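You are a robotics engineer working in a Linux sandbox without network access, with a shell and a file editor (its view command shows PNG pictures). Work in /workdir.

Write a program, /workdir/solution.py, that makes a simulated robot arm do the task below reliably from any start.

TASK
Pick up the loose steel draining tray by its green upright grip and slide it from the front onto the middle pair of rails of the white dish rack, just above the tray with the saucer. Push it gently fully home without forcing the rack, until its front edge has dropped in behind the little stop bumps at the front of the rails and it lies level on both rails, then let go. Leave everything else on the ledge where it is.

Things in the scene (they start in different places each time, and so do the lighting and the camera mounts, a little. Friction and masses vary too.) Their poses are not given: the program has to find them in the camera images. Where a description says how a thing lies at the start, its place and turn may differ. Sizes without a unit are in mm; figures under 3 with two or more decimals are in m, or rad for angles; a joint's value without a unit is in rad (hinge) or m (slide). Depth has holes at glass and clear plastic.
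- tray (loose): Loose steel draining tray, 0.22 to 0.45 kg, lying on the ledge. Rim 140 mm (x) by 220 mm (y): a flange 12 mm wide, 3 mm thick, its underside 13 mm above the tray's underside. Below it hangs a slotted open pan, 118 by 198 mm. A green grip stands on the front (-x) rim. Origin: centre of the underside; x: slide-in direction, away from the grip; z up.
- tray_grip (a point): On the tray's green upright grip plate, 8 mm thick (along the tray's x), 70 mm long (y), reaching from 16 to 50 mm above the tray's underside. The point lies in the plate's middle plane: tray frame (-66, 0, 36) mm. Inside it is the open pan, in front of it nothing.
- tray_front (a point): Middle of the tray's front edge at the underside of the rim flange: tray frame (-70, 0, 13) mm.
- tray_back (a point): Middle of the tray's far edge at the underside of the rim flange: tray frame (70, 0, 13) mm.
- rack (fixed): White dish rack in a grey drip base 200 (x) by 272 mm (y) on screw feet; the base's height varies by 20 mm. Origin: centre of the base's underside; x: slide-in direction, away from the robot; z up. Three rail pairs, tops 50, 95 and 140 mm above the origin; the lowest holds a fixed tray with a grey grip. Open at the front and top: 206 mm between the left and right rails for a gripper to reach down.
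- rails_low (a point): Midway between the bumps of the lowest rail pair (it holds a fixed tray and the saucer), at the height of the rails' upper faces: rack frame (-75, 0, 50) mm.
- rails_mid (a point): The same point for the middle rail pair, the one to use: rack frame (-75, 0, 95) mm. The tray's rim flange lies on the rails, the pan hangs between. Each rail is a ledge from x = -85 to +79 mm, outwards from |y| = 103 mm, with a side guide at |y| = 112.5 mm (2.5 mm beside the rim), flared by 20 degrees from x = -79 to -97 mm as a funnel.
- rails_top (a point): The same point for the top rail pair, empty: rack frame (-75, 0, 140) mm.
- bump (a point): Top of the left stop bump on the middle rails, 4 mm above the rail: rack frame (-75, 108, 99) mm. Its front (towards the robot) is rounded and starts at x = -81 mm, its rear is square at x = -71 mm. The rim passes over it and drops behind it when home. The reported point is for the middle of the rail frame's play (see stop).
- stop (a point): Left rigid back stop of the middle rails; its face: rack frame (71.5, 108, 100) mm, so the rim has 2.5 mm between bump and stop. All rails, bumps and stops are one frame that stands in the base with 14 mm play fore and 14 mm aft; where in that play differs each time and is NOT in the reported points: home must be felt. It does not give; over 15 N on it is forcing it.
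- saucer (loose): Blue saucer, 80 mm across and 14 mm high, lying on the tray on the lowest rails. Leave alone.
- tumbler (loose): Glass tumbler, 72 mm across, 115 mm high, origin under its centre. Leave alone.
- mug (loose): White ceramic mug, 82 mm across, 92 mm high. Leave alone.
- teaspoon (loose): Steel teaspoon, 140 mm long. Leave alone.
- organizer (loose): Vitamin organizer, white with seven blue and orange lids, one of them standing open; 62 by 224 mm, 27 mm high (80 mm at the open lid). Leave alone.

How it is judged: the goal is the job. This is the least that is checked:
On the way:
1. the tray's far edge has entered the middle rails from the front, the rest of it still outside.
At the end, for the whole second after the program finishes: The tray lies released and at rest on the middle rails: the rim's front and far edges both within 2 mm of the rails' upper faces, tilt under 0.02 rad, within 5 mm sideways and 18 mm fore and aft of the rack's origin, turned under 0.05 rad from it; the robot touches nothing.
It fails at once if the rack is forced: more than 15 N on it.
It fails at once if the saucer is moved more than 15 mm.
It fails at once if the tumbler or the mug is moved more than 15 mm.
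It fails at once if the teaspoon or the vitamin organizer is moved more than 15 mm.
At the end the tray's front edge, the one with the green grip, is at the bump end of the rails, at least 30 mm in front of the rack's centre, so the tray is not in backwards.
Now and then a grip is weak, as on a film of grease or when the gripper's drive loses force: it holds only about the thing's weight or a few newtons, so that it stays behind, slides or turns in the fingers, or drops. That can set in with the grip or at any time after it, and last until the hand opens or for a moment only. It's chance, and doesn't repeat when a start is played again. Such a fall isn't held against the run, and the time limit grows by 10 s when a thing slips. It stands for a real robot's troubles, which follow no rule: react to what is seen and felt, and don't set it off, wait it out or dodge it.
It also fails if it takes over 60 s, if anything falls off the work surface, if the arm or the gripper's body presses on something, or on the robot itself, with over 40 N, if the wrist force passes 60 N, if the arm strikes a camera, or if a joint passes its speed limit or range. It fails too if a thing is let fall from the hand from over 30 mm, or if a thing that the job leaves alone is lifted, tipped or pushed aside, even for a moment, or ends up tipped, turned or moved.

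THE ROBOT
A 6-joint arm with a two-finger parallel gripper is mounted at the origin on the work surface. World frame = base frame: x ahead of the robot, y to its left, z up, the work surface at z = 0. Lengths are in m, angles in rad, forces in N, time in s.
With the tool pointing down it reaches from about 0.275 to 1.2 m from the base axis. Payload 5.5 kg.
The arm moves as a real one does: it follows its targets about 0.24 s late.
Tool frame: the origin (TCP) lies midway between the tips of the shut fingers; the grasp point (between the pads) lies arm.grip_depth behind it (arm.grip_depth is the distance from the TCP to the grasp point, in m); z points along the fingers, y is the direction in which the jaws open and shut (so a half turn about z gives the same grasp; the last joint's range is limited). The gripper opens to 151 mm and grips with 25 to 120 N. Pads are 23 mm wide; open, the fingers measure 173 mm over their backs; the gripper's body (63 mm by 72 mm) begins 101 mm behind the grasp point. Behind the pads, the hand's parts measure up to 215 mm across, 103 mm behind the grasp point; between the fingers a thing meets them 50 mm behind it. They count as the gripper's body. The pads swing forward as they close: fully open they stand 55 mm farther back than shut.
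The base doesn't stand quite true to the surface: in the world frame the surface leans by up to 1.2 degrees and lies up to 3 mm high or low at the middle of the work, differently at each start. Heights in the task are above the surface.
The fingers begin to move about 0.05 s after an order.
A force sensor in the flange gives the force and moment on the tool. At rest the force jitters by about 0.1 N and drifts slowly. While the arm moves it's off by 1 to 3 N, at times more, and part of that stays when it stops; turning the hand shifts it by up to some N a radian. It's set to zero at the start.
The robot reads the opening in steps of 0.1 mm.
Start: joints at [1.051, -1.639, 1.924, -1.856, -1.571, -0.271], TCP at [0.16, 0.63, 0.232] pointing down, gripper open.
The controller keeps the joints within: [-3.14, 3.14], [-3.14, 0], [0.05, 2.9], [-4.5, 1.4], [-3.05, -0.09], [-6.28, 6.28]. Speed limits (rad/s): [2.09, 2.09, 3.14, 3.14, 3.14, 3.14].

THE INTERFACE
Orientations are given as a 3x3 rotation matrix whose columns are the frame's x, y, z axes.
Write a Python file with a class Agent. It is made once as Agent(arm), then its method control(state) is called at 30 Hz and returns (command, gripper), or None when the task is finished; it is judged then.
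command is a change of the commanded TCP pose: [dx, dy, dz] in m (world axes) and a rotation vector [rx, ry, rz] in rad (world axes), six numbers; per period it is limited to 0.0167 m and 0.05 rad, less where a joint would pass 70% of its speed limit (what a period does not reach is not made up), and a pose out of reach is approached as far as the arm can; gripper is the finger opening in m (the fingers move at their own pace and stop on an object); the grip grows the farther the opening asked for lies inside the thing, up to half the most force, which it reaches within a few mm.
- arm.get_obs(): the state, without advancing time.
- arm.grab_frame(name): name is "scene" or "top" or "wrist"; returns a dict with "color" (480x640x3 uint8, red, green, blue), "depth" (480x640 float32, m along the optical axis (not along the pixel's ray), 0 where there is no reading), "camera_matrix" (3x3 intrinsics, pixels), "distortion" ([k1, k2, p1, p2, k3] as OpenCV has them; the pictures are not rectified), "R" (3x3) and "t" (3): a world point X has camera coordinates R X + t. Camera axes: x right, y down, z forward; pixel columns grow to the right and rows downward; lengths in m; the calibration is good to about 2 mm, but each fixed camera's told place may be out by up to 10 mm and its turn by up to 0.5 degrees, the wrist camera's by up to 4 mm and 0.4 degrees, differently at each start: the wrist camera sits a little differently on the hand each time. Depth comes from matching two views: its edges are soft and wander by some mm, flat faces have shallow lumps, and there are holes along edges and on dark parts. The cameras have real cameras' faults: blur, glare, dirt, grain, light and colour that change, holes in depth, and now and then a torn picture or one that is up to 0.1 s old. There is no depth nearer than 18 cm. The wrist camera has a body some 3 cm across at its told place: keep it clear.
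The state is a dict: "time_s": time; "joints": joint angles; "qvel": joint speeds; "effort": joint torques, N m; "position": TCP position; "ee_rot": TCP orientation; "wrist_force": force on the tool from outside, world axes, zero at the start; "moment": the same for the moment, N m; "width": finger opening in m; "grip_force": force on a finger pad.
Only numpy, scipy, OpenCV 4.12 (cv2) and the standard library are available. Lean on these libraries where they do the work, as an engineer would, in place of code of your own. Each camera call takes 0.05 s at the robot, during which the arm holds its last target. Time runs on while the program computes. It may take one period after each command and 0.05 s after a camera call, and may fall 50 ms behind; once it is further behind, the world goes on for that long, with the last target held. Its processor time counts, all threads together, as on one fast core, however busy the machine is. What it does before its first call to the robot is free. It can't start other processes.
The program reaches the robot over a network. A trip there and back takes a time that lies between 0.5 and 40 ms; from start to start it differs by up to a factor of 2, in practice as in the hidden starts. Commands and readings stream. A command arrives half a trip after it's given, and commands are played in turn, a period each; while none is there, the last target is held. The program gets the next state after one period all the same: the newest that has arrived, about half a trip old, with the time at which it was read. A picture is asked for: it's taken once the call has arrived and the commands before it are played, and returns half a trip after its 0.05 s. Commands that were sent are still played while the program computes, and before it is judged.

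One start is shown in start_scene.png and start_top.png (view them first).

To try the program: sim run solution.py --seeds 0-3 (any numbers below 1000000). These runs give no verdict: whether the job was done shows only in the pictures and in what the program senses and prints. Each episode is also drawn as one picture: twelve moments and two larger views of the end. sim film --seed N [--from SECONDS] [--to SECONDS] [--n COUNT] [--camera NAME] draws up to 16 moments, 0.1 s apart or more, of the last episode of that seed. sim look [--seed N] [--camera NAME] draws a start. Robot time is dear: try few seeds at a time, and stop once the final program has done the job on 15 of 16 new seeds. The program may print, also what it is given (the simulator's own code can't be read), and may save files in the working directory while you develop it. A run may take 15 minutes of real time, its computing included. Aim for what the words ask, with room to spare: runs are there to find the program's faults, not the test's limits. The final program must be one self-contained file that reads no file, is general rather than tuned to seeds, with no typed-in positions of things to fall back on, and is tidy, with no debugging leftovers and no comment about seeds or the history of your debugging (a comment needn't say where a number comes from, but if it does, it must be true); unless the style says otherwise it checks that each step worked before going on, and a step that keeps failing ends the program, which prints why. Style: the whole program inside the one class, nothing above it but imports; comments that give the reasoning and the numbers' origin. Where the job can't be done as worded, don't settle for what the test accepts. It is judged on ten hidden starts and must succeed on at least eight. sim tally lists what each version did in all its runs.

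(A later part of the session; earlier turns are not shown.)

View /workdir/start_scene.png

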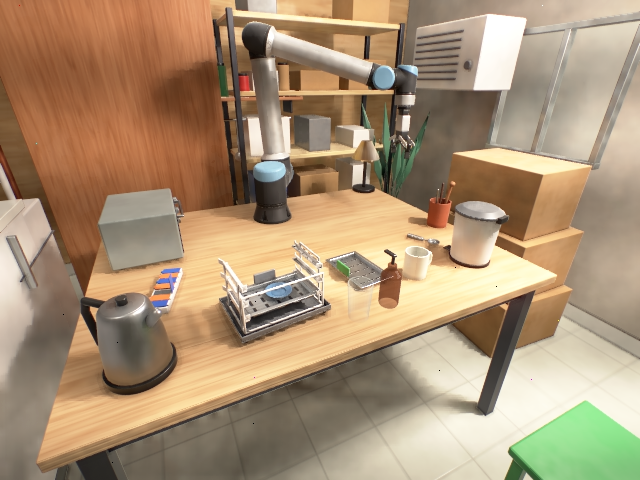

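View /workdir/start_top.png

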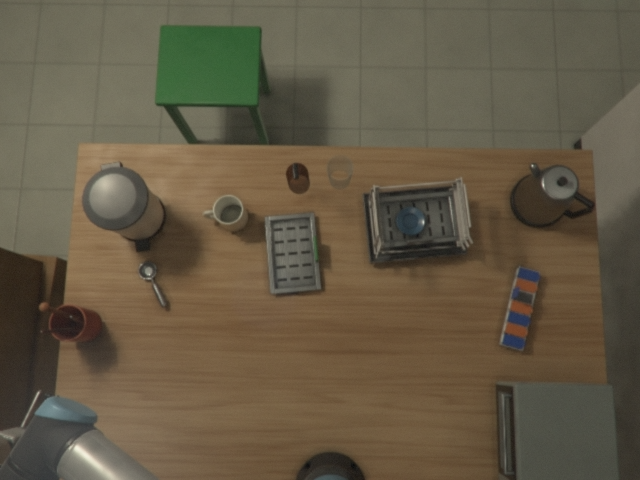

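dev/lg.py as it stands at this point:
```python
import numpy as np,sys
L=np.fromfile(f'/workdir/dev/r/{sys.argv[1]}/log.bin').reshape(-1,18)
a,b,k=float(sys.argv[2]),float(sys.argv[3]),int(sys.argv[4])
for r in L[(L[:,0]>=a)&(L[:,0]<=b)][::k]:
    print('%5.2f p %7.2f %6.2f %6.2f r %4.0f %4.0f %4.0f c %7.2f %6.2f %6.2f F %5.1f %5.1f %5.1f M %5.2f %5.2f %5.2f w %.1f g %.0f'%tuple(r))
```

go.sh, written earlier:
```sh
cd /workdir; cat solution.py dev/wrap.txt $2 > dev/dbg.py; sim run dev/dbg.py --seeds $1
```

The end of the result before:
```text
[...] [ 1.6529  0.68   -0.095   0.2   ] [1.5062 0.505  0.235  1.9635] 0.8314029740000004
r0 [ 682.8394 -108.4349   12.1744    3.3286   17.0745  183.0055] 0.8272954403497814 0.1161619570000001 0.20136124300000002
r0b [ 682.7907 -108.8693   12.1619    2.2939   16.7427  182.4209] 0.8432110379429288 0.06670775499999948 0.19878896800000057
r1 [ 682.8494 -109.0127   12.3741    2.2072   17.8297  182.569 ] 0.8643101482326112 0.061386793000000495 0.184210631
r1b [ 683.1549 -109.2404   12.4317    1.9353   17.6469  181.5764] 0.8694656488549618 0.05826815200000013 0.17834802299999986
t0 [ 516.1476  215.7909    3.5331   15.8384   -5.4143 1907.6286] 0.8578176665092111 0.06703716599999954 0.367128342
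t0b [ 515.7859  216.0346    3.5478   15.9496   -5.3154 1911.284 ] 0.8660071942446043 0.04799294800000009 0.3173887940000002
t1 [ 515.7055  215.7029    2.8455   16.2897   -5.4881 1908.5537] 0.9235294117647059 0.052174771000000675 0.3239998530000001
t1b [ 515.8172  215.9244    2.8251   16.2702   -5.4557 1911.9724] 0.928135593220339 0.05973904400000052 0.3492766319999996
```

```bash
cd /workdir; bash dev/go.sh 2; t=$(ls -t dev/r | head -1); python3 dev/lg.py $t 9 60 3
```

```text
seed 2: ran (30.4 s, 0.91 s of it while the program computed)
  peaks (forces smoothed over 0.04 s; joint_speed as a share of its limit): {'wrist_N': 15.16, 'joint_speed': 0.38}
  printed:
    TAG /workdir/dev/r/83259
     match 1.827 0.700 -0.200 -0.150
     match 1.510 0.580 0.220 -0.000
     match 1.862 0.680 -0.205 -0.180
     4.4 f6 fit rack q=0.81 inrack [ 680.4 -202.3   21.4   16.3   -2.  -162.3] inhand [  41.1   19.5 -208.6   16.3   -2.   -12.3]
     match 1.245 0.570 0.215 -0.000
     7.0 f9 fit tray q=0.88 inrack [-176.1  393.3  -27.2    1.5    0.8  166.1] inhand [  20.2   -5.1 -199.7   17.2   -3.8    3.8]
     12.4 f12 fit tray q=0.89 inrack [-175.2  393.    -1.1    2.5   16.9  163.9] inhand [ 67.   -0.9 -23.3   1.1  15.4  -2.2]
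     15.3 f15 fit tray q=0.87 inrack [-215.1    0.2   94.4    0.3   30.2   -1.2] inhand [ 67.2  -1.2 -23.4   1.   15.   -3.4]
     20.5 f18 fit tray q=0.92 inrack [-3.4  0.1 88.1 -1.  30.3 -1.1] inhand [ 67.4  -1.3 -23.5  -0.3  14.6  -4.5]
    stop at 0.0008501829363760588
     28.8 f21 fit tray q=0.88 inrack [-0.   1.2 81.8  0.8 -4.6 -1.2] inhand [  66.9   -1.8 -122.9    0.3    3.7   -5.7]
    [-0.   0.   0.1  0.  -0.  -0. ]
seed 2 drawn, picture: /workdir/pics/film_4_2.png
1 run
 9.01 p -241.08 382.32  40.63 r    2    1  166 c -241.10 382.32  39.86 F   0.3   0.2   0.2 M -0.05  0.00  0.00 w 22.0 g 0
 9.11 p -241.10 382.32  40.21 r    2    1  166 c -241.10 382.32  39.86 F   0.1   0.3   0.1 M -0.04  0.00 -0.00 w 22.0 g 0
 9.21 p -241.08 382.33  40.03 r    2    1  166 c -241.10 382.32  38.53 F   0.3  -0.2   0.1 M -0.05 -0.01 -0.00 w 22.0 g 0
 9.31 p -241.07 382.33  39.86 r    2    1  166 c -241.10 382.33  35.20 F   0.5  -0.0   0.1 M -0.05  0.00 -0.00 w 22.0 g 0
 9.41 p -241.01 382.34  39.10 r    2    1  166 c -241.11 382.33  29.86 F  -0.1  -0.0   0.5 M -0.05 -0.00 -0.00 w 22.0 g 0
 9.51 p -241.00 382.35  37.06 r    2    1  166 c -241.12 382.34  23.86 F   0.1  -0.8   0.6 M -0.04 -0.00 -0.01 w 22.0 g 0
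 9.61 p -240.95 382.37  33.50 r    2    1  166 c -241.12 382.35  17.86 F   0.2   0.1   0.7 M -0.05 -0.01  0.01 w 22.0 g 0
 9.71 p -240.96 382.38  28.74 r    2    1  166 c -241.13 382.36  11.86 F   0.7  -0.4   0.5 M -0.05 -0.00  0.01 w 22.0 g 0
 9.81 p -240.99 382.40  23.32 r    2    1  166 c -241.13 382.37   5.86 F  -0.2  -0.1  -0.3 M -0.05 -0.02 -0.00 w 22.0 g 0
 9.91 p -241.00 382.40  17.57 r    2    1  166 c -241.14 382.37   0.31 F   0.4  -1.0  -0.3 M -0.04  0.02 -0.02 w 22.0 g 0
10.01 p -241.03 382.39  11.71 r    2    1  166 c -241.14 382.38  -3.36 F  -0.2   0.1   0.8 M -0.05 -0.00 -0.00 w 22.0 g 0
10.11 p -241.07 382.39   6.09 r    2    1  166 c -241.14 382.38  -5.03 F   0.4  -0.5  -0.5 M -0.05 -0.00 -0.01 w 22.0 g 0
10.21 p -241.13 382.36   1.43 r    2    1  166 c -241.14 382.38  -5.14 F   0.1  -0.2  -0.2 M -0.05 -0.00 -0.00 w 22.0 g 0
10.31 p -241.18 382.38  -1.75 r    2    1  166 c -241.14 382.38  -5.14 F   0.7  -0.1  -0.4 M -0.05 -0.01  0.00 w 22.0 g 0
10.41 p -241.17 382.37  -3.49 r    2    1  166 c -241.14 382.38  -5.14 F   0.1  -0.0   0.3 M -0.05 -0.02 -0.01 w 22.0 g 0
10.51 p -241.15 382.40  -4.36 r    2    1  166 c -241.14 382.38  -5.14 F   0.1  -0.2   0.0 M -0.05  0.00 -0.00 w 22.0 g 0
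10.61 p -241.14 382.38  -4.78 r    2    1  166 c -241.14 382.38  -5.14 F   0.1  -0.5  -0.1 M -0.05  0.00 -0.00 w 22.0 g 0
10.71 p -241.13 382.37  -4.97 r    2    1  166 c -241.14 382.38  -5.14 F   0.6   0.0  -0.1 M -0.05 -0.00  0.00 w 22.0 g 0
10.81 p -241.15 382.41  -5.04 r    2    1  166 c -241.14 382.38  -5.14 F  -2.1  -0.7   6.6 M -0.37  1.53  0.04 w 10.4 g 3
10.91 p -240.55 382.56  -4.56 r    2   -0  166 c -241.14 382.38  -5.14 F  -1.7  -0.7   9.1 M -0.12  0.73  0.03 w 4.9 g 62
11.01 p -240.55 382.57  -4.57 r    2   -0  166 c -241.14 382.38  -5.14 F   0.7  -0.2   5.5 M -0.01 -0.17  0.04 w 4.9 g 61
11.11 p -240.51 382.58  -4.56 r    2   -0  166 c -241.14 382.38  -5.14 F  -1.3  -0.3   8.7 M -0.11  0.50  0.04 w 4.9 g 61
11.21 p -240.57 382.57  -4.59 r    2   -0  166 c -241.14 382.38  -5.14 F  -1.2  -0.7   8.7 M -0.09  0.52  0.03 w 4.9 g 62
11.31 p -175.44 393.51 -26.56 r    2   -0  166 c -176.07 393.35 -25.41 F  -1.3  -0.5   9.0 M -0.09  0.53  0.04 w 4.9 g 62
11.41 p -175.47 393.53 -26.49 r    2   -0  166 c -176.06 393.43 -20.97 F   1.3   0.3   1.7 M  0.16 -0.47  0.02 w 4.9 g 60
11.51 p -176.18 393.32 -26.13 r    2    1  166 c -176.05 393.54 -13.86 F   0.3  -0.4  -3.1 M -0.03 -0.01 -0.01 w 4.9 g 60
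11.61 p -176.50 393.28 -23.69 r    1    2  166 c -176.03 393.66  -6.45 F  -0.5   0.4  -4.7 M -0.12  0.30 -0.00 w 4.9 g 60
11.71 p -176.50 393.37 -19.02 r    1    2  166 c -176.02 393.74  -1.56 F   0.5  -0.4  -3.7 M -0.09  0.18 -0.02 w 4.9 g 60
11.81 p -176.41 393.47 -13.16 r    1    2  166 c -176.02 393.78   0.66 F   0.8  -0.2  -3.1 M -0.10  0.19 -0.00 w 4.9 g 60
11.91 p -176.32 393.61  -7.70 r    2    1  166 c -176.02 393.78   0.81 F   0.4   0.1  -3.2 M -0.09  0.18 -0.00 w 4.9 g 60
12.01 p -176.22 393.68  -3.73 r    2    1  166 c -176.02 393.78   0.81 F   0.5  -0.4  -3.0 M -0.09  0.19 -0.01 w 4.9 g 60
12.11 p -176.27 393.72  -1.52 r    2    1  166 c -176.02 393.78   0.81 F   0.2   0.1  -4.3 M -0.08  0.20 -0.00 w 4.9 g 60
12.21 p -176.35 393.70  -0.49 r    1    1  166 c -176.02 393.78   0.81 F   0.5  -0.1  -4.3 M -0.09  0.20  0.00 w 4.9 g 60
12.31 p -176.32 393.71   0.07 r    1    1  166 c -176.02 393.78   0.81 F   0.6  -0.1  -4.2 M -0.10  0.19  0.00 w 4.9 g 60
12.72 p -175.21 393.02  -0.83 r    3   17  164 c -176.60 390.84  -0.49 F   0.7  -0.3  -3.9 M -0.09  0.18  0.00 w 4.9 g 60
12.82 p -175.25 392.86  -0.84 r    3   17  164 c -183.53 381.75  -0.26 F   0.5  -0.1  -3.5 M -0.05  0.13  0.00 w 4.9 g 60
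12.93 p -176.44 391.32  -0.78 r    2   17  163 c -195.61 365.82   0.29 F   0.8   0.4  -3.5 M  0.09  0.06  0.00 w 4.9 g 60
13.03 p -180.53 385.94  -0.64 r    1   16  159 c -211.11 345.29   1.16 F   1.2   1.5  -3.5 M  0.15  0.04  0.01 w 4.9 g 60
13.12 p -188.24 375.33   0.02 r   -0   15  151 c -226.58 324.73   2.14 F   1.0   1.4  -3.2 M  0.14  0.01  0.00 w 4.9 g 60
13.22 p -199.60 359.96   0.89 r   -3   13  140 c -241.48 304.06   3.33 F   0.7   0.8  -3.9 M  0.05  0.11  0.01 w 4.9 g 60
13.32 p -212.96 341.76   1.98 r   -6   11  127 c -250.93 282.44   6.42 F   0.8   0.7  -3.9 M  0.01  0.19 -0.01 w 4.9 g 60
13.43 p -226.73 322.11   3.34 r   -9    9  113 c -254.00 259.71  11.74 F  -0.6   0.0  -4.0 M  0.02  0.35 -0.01 w 4.9 g 60
13.53 p -238.33 301.44   5.41 r  -11    8  100 c -251.27 235.99  19.09 F  -0.3   1.0  -4.1 M  0.03  0.46  0.01 w 4.9 g 60
13.62 p -245.62 279.91   8.86 r  -13    7   88 c -247.59 212.10  26.77 F  -0.5  -0.2  -3.6 M  0.04  0.49 -0.01 w 4.9 g 60
13.72 p -248.08 257.60  13.96 r  -13    8   79 c -243.91 188.21  34.45 F  -1.3   0.3  -4.7 M  0.04  0.40  0.01 w 4.9 g 60
13.82 p -247.42 234.60  20.21 r  -13    9   70 c -240.23 164.32  42.14 F   0.2  -1.0  -4.1 M  0.02  0.30 -0.01 w 4.9 g 60
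13.93 p -245.06 211.28  27.21 r  -12   11   62 c -236.55 140.43  49.82 F  -0.0   0.8  -3.2 M  0.01  0.25 -0.00 w 4.9 g 60
14.03 p -242.03 187.73  34.49 r  -11   13   55 c -232.88 116.55  57.50 F  -0.6  -0.1  -3.2 M -0.00  0.21 -0.00 w 4.9 g 60
14.12 p -238.63 164.09  41.98 r   -9   15   48 c -229.20  92.66  65.18 F   0.6   0.6  -3.7 M -0.01  0.19  0.00 w 4.9 g 60
14.22 p -235.09 140.36  49.56 r   -8   18   41 c -225.52  68.78  72.85 F  -0.6  -0.2  -3.8 M -0.02  0.18 -0.00 w 4.9 g 60
14.32 p -231.51 116.64  57.17 r   -7   20   34 c -221.84  44.90  80.53 F   0.8   0.6  -4.5 M -0.01  0.17 -0.01 w 4.9 g 60
14.43 p -227.89  92.84  64.86 r   -5   22   27 c -218.40  22.54  87.72 F   0.6  -0.5  -4.0 M -0.02  0.17  0.00 w 4.9 g 60
14.53 p -224.27  69.10  72.54 r   -4   24   20 c -216.10   7.57  92.53 F  -1.0  -0.4  -4.2 M -0.07  0.13  0.00 w 4.9 g 60
14.62 p -220.86  46.46  79.90 r   -3   26   13 c -215.02   0.57  94.79 F   0.2  -0.4  -3.0 M -0.22  0.10 -0.01 w 4.9 g 60
14.72 p -218.24  27.59  85.98 r   -2   28    8 c -214.93  -0.00  94.97 F   0.4  -1.2  -2.8 M -0.32  0.07 -0.00 w 4.9 g 60
14.82 p -216.56  14.44  90.22 r   -1   29    4 c -214.93  -0.00  94.97 F   0.3  -2.0  -3.2 M -0.32  0.07 -0.02 w 4.9 g 60
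14.93 p -215.82   7.10  92.47 r   -0   30    2 c -214.93  -0.00  94.97 F  -0.5  -0.6  -3.6 M -0.22  0.10 -0.00 w 4.9 g 60
15.03 p -215.49   3.42  93.59 r    0   30    1 c -214.93  -0.00  94.97 F  -0.6  -0.5  -3.6 M -0.14  0.11 -0.01 w 4.9 g 60
15.12 p -215.33   1.65  94.18 r    0   30    0 c -214.93  -0.00  94.97 F  -0.6   0.1  -3.4 M -0.08  0.10  0.00 w 4.9 g 60
15.22 p -215.27   0.86  94.41 r    0   31    0 c -214.93  -0.00  94.97 F  -0.2   0.0  -3.6 M -0.08  0.10  0.00 w 4.9 g 60
15.32 p -215.11   0.16  94.39 r    0   30   -1 c -214.50  -0.34  94.84 F  -0.2   0.5  -3.3 M -0.06  0.11  0.00 w 4.9 g 60
15.68 p -215.08  -0.12  94.49 r    0   30   -1 c -211.83  -0.31  94.77 F   0.0   0.6  -3.2 M -0.06  0.11  0.01 w 4.9 g 60
15.78 p -214.74  -0.10  94.50 r    0   30   -1 c -206.50  -0.25  94.63 F  -0.3   0.5  -3.6 M -0.05  0.16  0.01 w 4.9 g 60
15.88 p -213.26  -0.09  94.40 r    0   30   -1 c -198.81  -0.16  94.43 F  -1.0   0.6  -3.2 M -0.05  0.19  0.02 w 4.9 g 60
15.97 p -209.88  -0.07  94.38 r    0   30   -1 c -191.58  -0.08  94.24 F  -0.3  -0.2  -3.3 M -0.04  0.20 -0.01 w 4.9 g 60
16.07 p -204.55  -0.09  94.29 r    0   30   -1 c -186.96  -0.02  94.12 F  -0.6   0.1  -3.4 M -0.05  0.15 -0.01 w 4.9 g 60
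16.18 p -198.44  -0.05  94.18 r    0   30   -1 c -185.01  -0.00  94.07 F   0.2  -0.0  -3.4 M -0.06  0.09 -0.00 w 4.9 g 60
16.27 p -193.06   0.05  93.99 r    0   31   -0 c -184.95  -0.00  94.07 F   0.5  -0.9  -3.9 M -0.04  0.03 -0.00 w 4.9 g 60
16.38 p -189.28   0.07  93.90 r    0   31   -0 c -184.95  -0.00  94.07 F   0.5  -0.3  -4.1 M -0.04  0.03  0.00 w 4.9 g 60
16.48 p -187.22   0.16  93.76 r    0   31   -0 c -184.95  -0.00  94.07 F   0.8  -0.1  -3.9 M -0.05  0.06 -0.01 w 4.9 g 60
16.57 p -186.17   0.18  93.76 r    0   31    0 c -184.95  -0.00  94.07 F   0.1  -0.0  -3.2 M -0.05  0.07  0.00 w 4.9 g 60
16.68 p -185.68   0.17  93.71 r    0   31   -0 c -184.95  -0.00  94.07 F  -0.3  -0.3  -3.5 M -0.04  0.10  0.00 w 4.9 g 60
16.77 p -185.43   0.16  93.73 r    0   31   -0 c -184.28  -0.00  94.05 F  -0.1  -0.3  -3.9 M -0.04  0.10 -0.00 w 4.9 g 60
16.88 p -185.31   0.20  93.72 r    0   31   -0 c -181.61  -0.00  93.97 F  -0.4  -0.5  -3.5 M -0.05  0.12 -0.01 w 4.9 g 60
16.98 p -184.79   0.20  93.70 r    0   31    0 c -176.95  -0.00  93.83 F  -0.1  -0.5  -3.9 M -0.05  0.16 -0.01 w 4.9 g 60
17.07 p -183.22   0.21  93.61 r    0   31   -0 c -170.95  -0.00  93.65 F  -0.1  -0.3  -3.6 M -0.05  0.19 -0.01 w 4.9 g 60
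17.18 p -180.13   0.19  93.58 r    0   31    0 c -164.96  -0.00  93.47 F  -1.0  -0.8  -3.9 M -0.05  0.17 -0.01 w 4.9 g 60
17.27 p -175.77   0.19  93.44 r    0   31   -0 c -158.96   0.00  93.29 F  -0.1  -0.0  -3.6 M -0.06  0.14 -0.01 w 4.9 g 60
17.38 p -170.55   0.15  93.33 r    0   31   -0 c -152.96   0.00  93.11 F  -0.6   0.3  -3.5 M -0.05  0.13 -0.00 w 4.9 g 60
17.48 p -164.93   0.13  93.15 r    0   31    0 c -146.96   0.00  92.93 F   0.2  -0.9  -4.6 M -0.06  0.13 -0.01 w 4.9 g 60
17.57 p -159.09   0.13  93.00 r    0   31   -0 c -140.97   0.00  92.75 F   0.2  -0.1  -3.6 M -0.05  0.12 -0.00 w 4.9 g 60
17.68 p -153.20   0.12  92.81 r    0   31   -0 c -134.97   0.00  92.57 F  -0.3  -0.3  -3.7 M -0.05  0.12 -0.00 w 4.9 g 60
17.77 p -147.22   0.13  92.64 r    0   31    0 c -128.97   0.00  92.39 F  -0.6  -0.6  -3.5 M -0.06  0.10  0.00 w 4.9 g 60
17.88 p -141.27   0.12  92.46 r    0   31   -0 c -122.97   0.00  92.21 F  -0.2  -0.0  -3.8 M -0.06  0.11 -0.00 w 4.9 g 60
17.98 p -135.25   0.10  92.30 r    0   31    0 c -116.98   0.00  92.03 F  -0.5  -0.3  -3.0 M -0.05  0.11  0.01 w 4.9 g 60
18.07 p -129.27   0.12  92.11 r    0   31    0 c -110.98   0.00  91.85 F  -0.2   0.1  -3.0 M -0.06  0.10 -0.01 w 4.9 g 60
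18.18 p -123.26   0.08  91.95 r    0   31   -0 c -104.98   0.00  91.67 F   0.6  -0.2  -3.2 M -0.05  0.11  0.01 w 4.9 g 60
18.27 p -117.28   0.12  91.76 r    0   31    0 c  -98.99   0.00  91.49 F   0.4   0.3  -3.2 M -0.05  0.11  0.01 w 4.9 g 60
18.38 p -111.28   0.10  91.55 r    0   31   -0 c  -92.99   0.00  91.31 F  -0.1   0.3  -3.2 M -0.06  0.10  0.01 w 4.9 g 60
18.48 p -105.29   0.10  91.37 r    0   31   -0 c  -86.99   0.00  91.13 F  -0.2   0.2  -4.0 M -0.05  0.12 -0.01 w 4.9 g 60
18.57 p  -99.27   0.11  91.21 r    0   31   -0 c  -80.99   0.00  90.95 F  -0.2   0.6  -4.3 M -0.04  0.11  0.00 w 4.9 g 60
18.68 p  -93.29   0.13  91.01 r    0   31    0 c  -75.00   0.00  90.77 F   0.5  -1.0  -3.2 M -0.05  0.11 -0.01 w 4.9 g 60
18.77 p  -87.28   0.11  90.86 r    0   31    0 c  -69.00   0.00  90.59 F  -0.3   1.0  -3.9 M -0.05  0.12  0.00 w 4.9 g 60
18.88 p  -81.29   0.11  90.64 r    0   31    0 c  -63.00   0.00  90.41 F  -0.2  -0.1  -4.0 M -0.05  0.12  0.00 w 4.9 g 60
18.98 p  -75.30   0.12  90.45 r    0   31    0 c  -57.00   0.00  90.23 F  -0.4   0.5  -4.0 M -0.06  0.11 -0.01 w 4.9 g 60
19.07 p  -69.28   0.09  90.29 r    0   31    0 c  -51.01   0.00  90.05 F  -0.5  -0.6  -4.4 M -0.05  0.11 -0.00 w 4.9 g 60
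19.18 p  -63.31   0.12  90.08 r    0   31    0 c  -45.01   0.00  89.87 F  -0.8   0.5  -4.0 M -0.05  0.11 -0.00 w 4.9 g 60
19.27 p  -57.31   0.12  89.89 r    0   31    0 c  -39.01   0.00  89.69 F  -0.0  -0.8  -3.7 M -0.06  0.11 -0.00 w 4.9 g 60
19.38 p  -51.31   0.12  89.74 r    0   31    0 c  -33.01   0.00  89.51 F  -0.0   0.3  -4.4 M -0.04  0.11 -0.00 w 4.9 g 60
19.48 p  -45.31   0.11  89.55 r    0   31    0 c  -27.02   0.00  89.33 F  -0.2  -0.0  -3.9 M -0.05  0.12  0.01 w 4.9 g 60
19.57 p  -39.30   0.11  89.40 r    0   31    0 c  -21.02   0.00  89.15 F  -0.7  -0.2  -3.9 M -0.05  0.10 -0.01 w 4.9 g 60
19.68 p  -33.33   0.12  89.17 r    0   31    0 c  -15.02   0.00  88.97 F  -0.2  -0.4  -3.9 M -0.04  0.11 -0.00 w 4.9 g 60
19.77 p  -27.32   0.09  89.00 r    0   31   -0 c   -9.25   0.00  88.80 F   0.5  -0.1  -3.3 M -0.04  0.12 -0.01 w 4.9 g 60
19.88 p  -21.32   0.10  88.82 r    0   31   -0 c   -5.25   0.00  88.68 F  -0.4   0.1  -3.6 M -0.05  0.10 -0.01 w 4.9 g 60
19.98 p  -15.55   0.10  88.64 r    0   31   -0 c   -3.25   0.00  88.62 F   0.1  -0.3  -3.8 M -0.05  0.06  0.01 w 4.9 g 60
20.07 p  -10.68   0.11  88.48 r    0   31    0 c   -3.03   0.00  88.61 F  -0.1  -0.7  -3.8 M -0.05  0.04 -0.00 w 4.9 g 60
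20.18 p   -7.22   0.12  88.34 r    0   31    0 c   -3.03   0.00  88.61 F   0.1  -0.3  -4.1 M -0.05  0.04 -0.02 w 4.9 g 60
20.27 p   -5.25   0.16  88.27 r    0   31    0 c   -3.03   0.00  88.61 F  -0.0  -0.0  -3.9 M -0.04  0.06 -0.00 w 4.9 g 60
20.38 p   -4.24   0.12  88.24 r    0   31   -0 c   -3.03   0.00  88.61 F   0.1  -0.3  -4.3 M -0.04  0.10  0.01 w 4.9 g 60
20.48 p   -3.76   0.16  88.22 r    0   31    0 c   -3.03   0.00  88.61 F   0.1  -0.4  -3.7 M -0.05  0.10 -0.00 w 4.9 g 60
20.88 p   -3.17   0.13  88.11 r   -1   30   -1 c   -2.79  -0.04  88.54 F  -0.2  -0.3  -4.0 M -0.04  0.11 -0.00 w 4.9 g 60
20.98 p   -3.12   0.10  88.15 r   -1   30   -1 c   -2.79  -0.04  88.54 F   0.0  -0.6  -4.1 M -0.05  0.12  0.00 w 4.9 g 60
21.08 p   -3.12   0.11  88.13 r   -1   30   -1 c   -2.75  -0.04  88.54 F   0.0  -0.1  -4.0 M -0.04  0.12 -0.00 w 4.9 g 60
21.18 p   -3.14   0.14  88.11 r   -1   30   -1 c   -2.63  -0.04  88.53 F  -0.2  -0.2  -3.8 M -0.04  0.12 -0.00 w 4.9 g 60
21.28 p   -3.10   0.12  88.12 r   -1   30   -1 c   -2.46  -0.04  88.53 F  -0.3  -0.4  -4.0 M -0.04  0.11  0.00 w 4.9 g 60
21.38 p   -3.03   0.11  88.15 r   -1   30   -1 c   -2.26  -0.04  88.52 F   0.0  -0.2  -4.1 M -0.05  0.12 -0.00 w 4.9 g 60
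21.48 p   -2.89   0.10  88.14 r   -1   30   -1 c   -2.06  -0.04  88.52 F  -0.2  -0.3  -3.7 M -0.04  0.12  0.00 w 4.9 g 60
21.58 p   -2.76   0.10  88.09 r   -1   30   -1 c   -1.86  -0.04  88.52 F  -0.3  -0.3  -4.0 M -0.06  0.11 -0.01 w 4.9 g 60
21.68 p   -2.58   0.12  88.11 r   -1   30   -1 c   -1.66  -0.04  88.51 F  -0.1  -0.3  -3.5 M -0.06  0.11  0.00 w 4.9 g 60
21.78 p   -2.37   0.12  88.13 r   -1   30   -1 c   -1.46  -0.04  88.51 F  -0.1  -0.4  -3.6 M -0.05  0.11 -0.00 w 4.9 g 60
21.88 p   -2.23   0.15  88.08 r   -1   30   -1 c   -1.26  -0.04  88.50 F   0.1  -1.0  -3.4 M -0.04  0.12 -0.02 w 4.9 g 60
21.98 p   -1.99   0.13  88.11 r   -1   30   -1 c   -1.06  -0.04  88.50 F   0.3  -0.7  -3.7 M -0.05  0.12 -0.01 w 4.9 g 60
22.08 p   -1.79   0.12  88.10 r   -1   30   -1 c   -0.86  -0.03  88.49 F   0.5  -0.6  -3.9 M -0.05  0.12 -0.01 w 4.9 g 60
22.18 p   -1.58   0.10  88.13 r   -1   30   -1 c   -0.66  -0.03  88.49 F  -0.1  -0.3  -3.5 M -0.04  0.11 -0.01 w 4.9 g 60
22.28 p   -1.39   0.11  88.08 r   -1   30   -1 c   -0.46  -0.03  88.48 F   0.0  -0.3  -3.2 M -0.04  0.11 -0.00 w 4.9 g 60
22.38 p   -1.21   0.11  88.07 r   -1   30   -1 c   -0.26  -0.03  88.48 F   0.7  -0.3  -3.2 M -0.04  0.11 -0.01 w 4.9 g 60
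22.48 p   -1.00   0.14  88.07 r   -1   30   -1 c   -0.06  -0.03  88.48 F   0.3  -0.8  -3.9 M -0.05  0.11 -0.02 w 4.9 g 60
22.58 p   -0.81   0.12  88.04 r   -1   30   -1 c    0.14  -0.03  88.47 F   0.2  -1.0  -3.7 M -0.05  0.11 -0.02 w 4.9 g 60
22.68 p   -0.59   0.12  88.09 r   -1   30   -1 c    0.34  -0.03  88.47 F  -0.2  -0.7  -3.5 M -0.04  0.11 -0.01 w 4.9 g 60
22.78 p   -0.42   0.14  88.03 r   -1   30   -1 c    0.54  -0.03  88.46 F  -0.5  -1.0  -3.4 M -0.05  0.11 -0.01 w 4.9 g 60
22.88 p   -0.21   0.11  88.04 r   -1   30   -1 c    0.74  -0.03  88.46 F   0.2  -0.8  -3.7 M -0.04  0.11 -0.01 w 4.9 g 60
22.98 p   -0.00   0.14  88.05 r   -1   30   -1 c    0.94  -0.03  88.45 F  -0.0  -0.3  -3.5 M -0.05  0.11 -0.01 w 4.9 g 60
23.08 p    0.20   0.12  88.05 r   -1   30   -1 c    1.14  -0.02  88.45 F   0.0  -0.4  -3.6 M -0.05  0.10 -0.02 w 4.9 g 60
23.18 p    0.41   0.14  88.06 r   -0   30   -1 c    1.34  -0.02  88.44 F  -0.0  -0.4  -3.1 M -0.05  0.09  0.01 w 4.9 g 60
23.28 p    0.54   0.15  88.00 r   -0   31   -1 c    1.54  -0.02  88.44 F  -1.1  -0.5  -2.7 M -0.00  0.34 -0.05 w 4.9 g 60
23.38 p    0.70   0.15  87.98 r   -0   31   -1 c    1.74  -0.02  88.44 F  -1.4  -0.1  -3.0 M  0.01  0.51 -0.09 w 4.9 g 60
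23.48 p    0.86   0.17  87.94 r   -0   31   -1 c    1.94  -0.02  88.43 F  -2.3  -0.5  -2.7 M  0.01  0.82 -0.14 w 4.9 g 60
23.58 p    0.90   0.15  87.84 r   -0   31   -1 c    1.49  -0.02  88.45 F  -3.6  -0.8  -2.2 M -0.05  1.36 -0.13 w 4.9 g 60
23.68 p    0.91   0.16  87.74 r   -0   31   -1 c    0.72  -0.01  88.48 F  -4.3  -0.4  -2.0 M -0.07  1.60 -0.12 w 4.9 g 60
23.78 p    0.83   0.13  87.75 r   -0   31   -1 c   -0.05  -0.00  88.52 F  -2.7  -0.9  -2.7 M -0.15  0.92 -0.11 w 4.9 g 60
23.88 p    0.69   0.13  87.94 r   -0   31   -0 c   -0.38   0.00  88.53 F  -0.5  -0.6  -2.6 M -0.07  0.26 -0.06 w 4.9 g 60
23.98 p    0.26   0.14  88.08 r    0   31   -0 c   -0.38   0.00  88.53 F  -0.5  -0.4  -2.9 M -0.05  0.10  0.00 w 4.9 g 60
24.08 p   -0.20   0.14  88.11 r    0   31   -0 c   -0.38   0.00  88.53 F  -0.0  -0.0  -2.5 M -0.05  0.11  0.00 w 4.9 g 60
24.18 p   -0.46   0.16  88.14 r    0   31   -0 c   -0.38   0.00  88.53 F   0.4   0.3  -2.8 M -0.05  0.10 -0.00 w 4.9 g 60
24.28 p   -0.59   0.13  88.11 r    0   31   -0 c   -0.38   0.00  88.44 F   0.2  -0.2  -3.1 M -0.06  0.11  0.01 w 4.9 g 60
24.38 p   -0.66   0.13  88.13 r    0   31   -0 c   -0.38   0.00  88.22 F   0.3  -0.1  -2.8 M -0.05  0.10 -0.00 w 4.9 g 60
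24.48 p   -0.67   0.14  88.08 r    0   31   -0 c   -0.37   0.00  87.86 F   0.1  -0.1  -2.7 M -0.06  0.10 -0.00 w 4.9 g 60
24.58 p   -0.72   0.15  87.91 r    0   30    0 c   -0.37   0.00  87.45 F   0.5  -0.5  -2.7 M -0.06  0.10  0.00 w 4.9 g 60
24.68 p   -0.72   0.14  87.68 r    0   29   -0 c   -0.37   0.00  87.05 F   0.3  -0.2  -3.0 M -0.06  0.10 -0.00 w 4.9 g 60
24.78 p   -0.68   0.13  87.39 r    0   28   -0 c   -0.37   0.00  86.65 F   0.1  -0.5  -2.8 M -0.05  0.11 -0.01 w 4.9 g 60
24.88 p   -0.74   0.17  86.95 r    0   27   -0 c   -0.37   0.00  86.24 F   0.2  -0.3  -2.7 M -0.04  0.11 -0.01 w 4.9 g 60
24.98 p   -0.71   0.13  86.63 r    0   25   -0 c   -0.36   0.00  85.84 F   0.4  -0.7  -2.9 M -0.06  0.14 -0.00 w 4.9 g 60
25.08 p   -0.71   0.15  86.20 r    0   24   -0 c   -0.36   0.00  85.44 F   0.5  -0.3  -3.6 M -0.06  0.15 -0.01 w 4.9 g 60
25.18 p   -0.73   0.14  85.80 r    0   23   -0 c   -0.36   0.00  85.03 F   0.6  -0.1  -3.8 M -0.05  0.15  0.01 w 4.9 g 60
25.28 p   -0.71   0.14  85.42 r    0   21   -0 c   -0.36   0.00  84.63 F   0.1  -0.3  -3.8 M -0.05  0.16  0.00 w 4.9 g 60
25.38 p   -0.71   0.15  85.02 r    0   20   -0 c   -0.36   0.00  84.23 F   0.1  -0.6  -3.6 M -0.05  0.15 -0.01 w 4.9 g 60
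25.48 p   -0.72   0.16  84.59 r    0   18   -0 c   -0.36   0.00  83.82 F  -0.5  -0.3  -3.4 M -0.06  0.16 -0.01 w 4.9 g 60
25.58 p   -0.70   0.14  84.22 r    0   17   -0 c   -0.35   0.00  83.42 F   0.1  -0.3  -3.0 M -0.05  0.16  0.01 w 4.9 g 60
25.68 p   -0.70   0.19  83.81 r    0   16    0 c   -0.35   0.00  83.02 F  -0.1  -0.5  -3.4 M -0.05  0.17 -0.01 w 4.9 g 60
25.78 p   -0.66   0.14  83.43 r    0   14   -0 c   -0.35   0.00  82.61 F   0.2   0.0  -3.0 M -0.05  0.18 -0.00 w 4.9 g 60
25.88 p   -0.69   0.18  83.00 r    0   13   -0 c   -0.35   0.00  82.21 F   0.5  -0.3  -3.0 M -0.04  0.17 -0.00 w 4.9 g 60
25.98 p   -0.65   0.14  82.67 r    0   11   -0 c   -0.35   0.00  81.81 F   0.3  -0.2  -2.6 M -0.03  0.17  0.00 w 4.9 g 60
26.08 p   -0.64   0.11  82.26 r    0   10   -0 c   -0.35   0.00  81.40 F   0.4  -0.7  -2.2 M -0.02  0.16 -0.00 w 4.9 g 60
26.18 p   -0.63   0.13  81.89 r    0    8   -0 c   -0.35   0.00  81.00 F   0.1  -0.7  -2.1 M -0.02  0.16 -0.01 w 4.9 g 60
26.28 p   -0.58   0.12  81.53 r    0    7    0 c   -0.35   0.00  80.60 F  -0.2  -0.5  -2.6 M -0.01  0.17  0.00 w 4.9 g 60
26.38 p   -0.35   0.02  81.48 r    0    5    0 c   -0.56   0.10  81.43 F  -2.1  -0.2   5.1 M  0.28  0.82  0.01 w 4.9 g 62
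26.48 p   -0.23  -0.04  81.53 r   -0    4    0 c   -0.56   0.10  81.43 F  -1.0  -0.2   3.8 M  0.14  0.49  0.02 w 4.9 g 61
26.58 p   -0.28   0.02  81.53 r   -0    5    0 c   -0.56   0.10  81.43 F   0.5  -1.5   0.7 M -0.14 -0.19  0.00 w 4.9 g 61
26.68 p   -0.37   0.06  81.51 r    0    6    0 c   -0.56   0.10  81.43 F   0.5  -1.4   0.3 M -0.08 -0.21 -0.01 w 4.9 g 61
26.78 p   -0.42   0.06  81.48 r    0    6   -0 c   -0.56   0.10  81.43 F   0.6  -1.5  -0.2 M -0.09 -0.19 -0.02 w 4.9 g 61
26.88 p   -0.67   0.16  81.26 r    0    7   -0 c   -0.56   0.10  81.43 F   0.2  -1.5   0.2 M -0.02 -0.06 -0.02 w 11.3 g 0
26.98 p   -0.54   0.10  81.42 r    0    6   -0 c   -0.56   0.10  81.43 F  -0.2  -0.9   0.0 M -0.03  0.01 -0.02 w 21.9 g 0
27.08 p   -0.56   0.13  81.43 r    0    6    0 c   -0.56   0.10  81.43 F  -0.2  -1.1  -0.0 M -0.04  0.02 -0.03 w 22.0 g 0
27.18 p   -0.53   0.12  81.46 r    0    6    0 c   -0.56   0.10  81.43 F  -0.2  -0.9   0.2 M -0.05  0.02 -0.03 w 22.0 g 0
27.28 p   -0.58   0.10  81.42 r    0    6   -0 c   -0.55   0.12  83.10 F  -0.2  -0.9  -0.1 M -0.03  0.01 -0.02 w 22.0 g 0
27.38 p   -0.56   0.14  81.50 r    0    6    0 c   -0.54   0.23  89.76 F  -0.2  -0.9  -0.5 M -0.04  0.01 -0.03 w 22.0 g 0
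27.48 p   -0.63   0.19  82.57 r    0    7   -0 c   -0.51   0.42 101.43 F   0.1  -1.5  -0.5 M -0.04  0.03 -0.02 w 22.0 g 0
27.58 p   -0.69   0.24  86.35 r    0    7   -0 c   -0.48   0.67 116.42 F  -0.1  -0.5  -1.5 M -0.04  0.04 -0.01 w 22.0 g 0
27.68 p   -0.67   0.39  93.93 r    1    7    0 c   -0.45   0.91 131.42 F   0.6   0.4  -1.2 M -0.04  0.03  0.01 w 22.0 g 0
27.78 p   -0.47   0.47 105.00 r    0    7    0 c   -0.42   1.16 146.42 F   0.4  -0.6  -0.3 M -0.05  0.02 -0.00 w 22.0 g 0
27.88 p   -0.26   0.63 118.13 r    0    7    0 c   -0.39   1.40 161.42 F  -0.6  -0.7  -0.0 M -0.04  0.01 -0.02 w 22.0 g 0
27.98 p   -0.12   0.78 132.23 r    0    6   -0 c   -0.37   1.59 173.09 F   0.6   0.0  -0.6 M -0.04  0.02 -0.01 w 22.0 g 0
28.08 p   -0.00   1.01 146.61 r    0    6    0 c   -0.35   1.70 179.76 F  -0.3   0.2   0.3 M -0.04  0.02  0.01 w 22.0 g 0
28.18 p    0.06   1.19 159.63 r    0    6    0 c   -0.35   1.73 181.44 F  -0.4  -0.7   0.7 M -0.04  0.01 -0.01 w 22.0 g 0
28.28 p    0.08   1.36 169.59 r    0    6    0 c   -0.35   1.73 181.44 F  -0.2  -0.8   0.4 M -0.03  0.03 -0.01 w 22.0 g 0
28.38 p   -0.01   1.51 175.67 r    0    6    0 c   -0.35   1.73 181.44 F   0.2   0.1   0.4 M -0.04  0.02 -0.00 w 22.0 g 0
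28.48 p   -0.14   1.63 178.75 r    0    6    0 c   -0.35   1.73 181.44 F   0.5   0.3   0.0 M -0.05  0.03  0.00 w 22.0 g 0
28.58 p   -0.22   1.68 180.21 r    0    6    0 c   -0.35   1.73 181.44 F   0.7  -0.5  -0.2 M -0.04  0.02 -0.00 w 22.0 g 0
28.68 p   -0.25   1.70 180.91 r    0    6    0 c   -0.35   1.73 181.44 F   1.0  -0.6  -0.2 M -0.04  0.03 -0.01 w 22.0 g 0
28.78 p   -0.32   1.72 181.21 r    0    6    0 c   -0.35   1.73 181.44 F   0.9  -0.5   0.1 M -0.03  0.03 -0.00 w 22.0 g 0
```

View /workdir/pics/film_4_2.png

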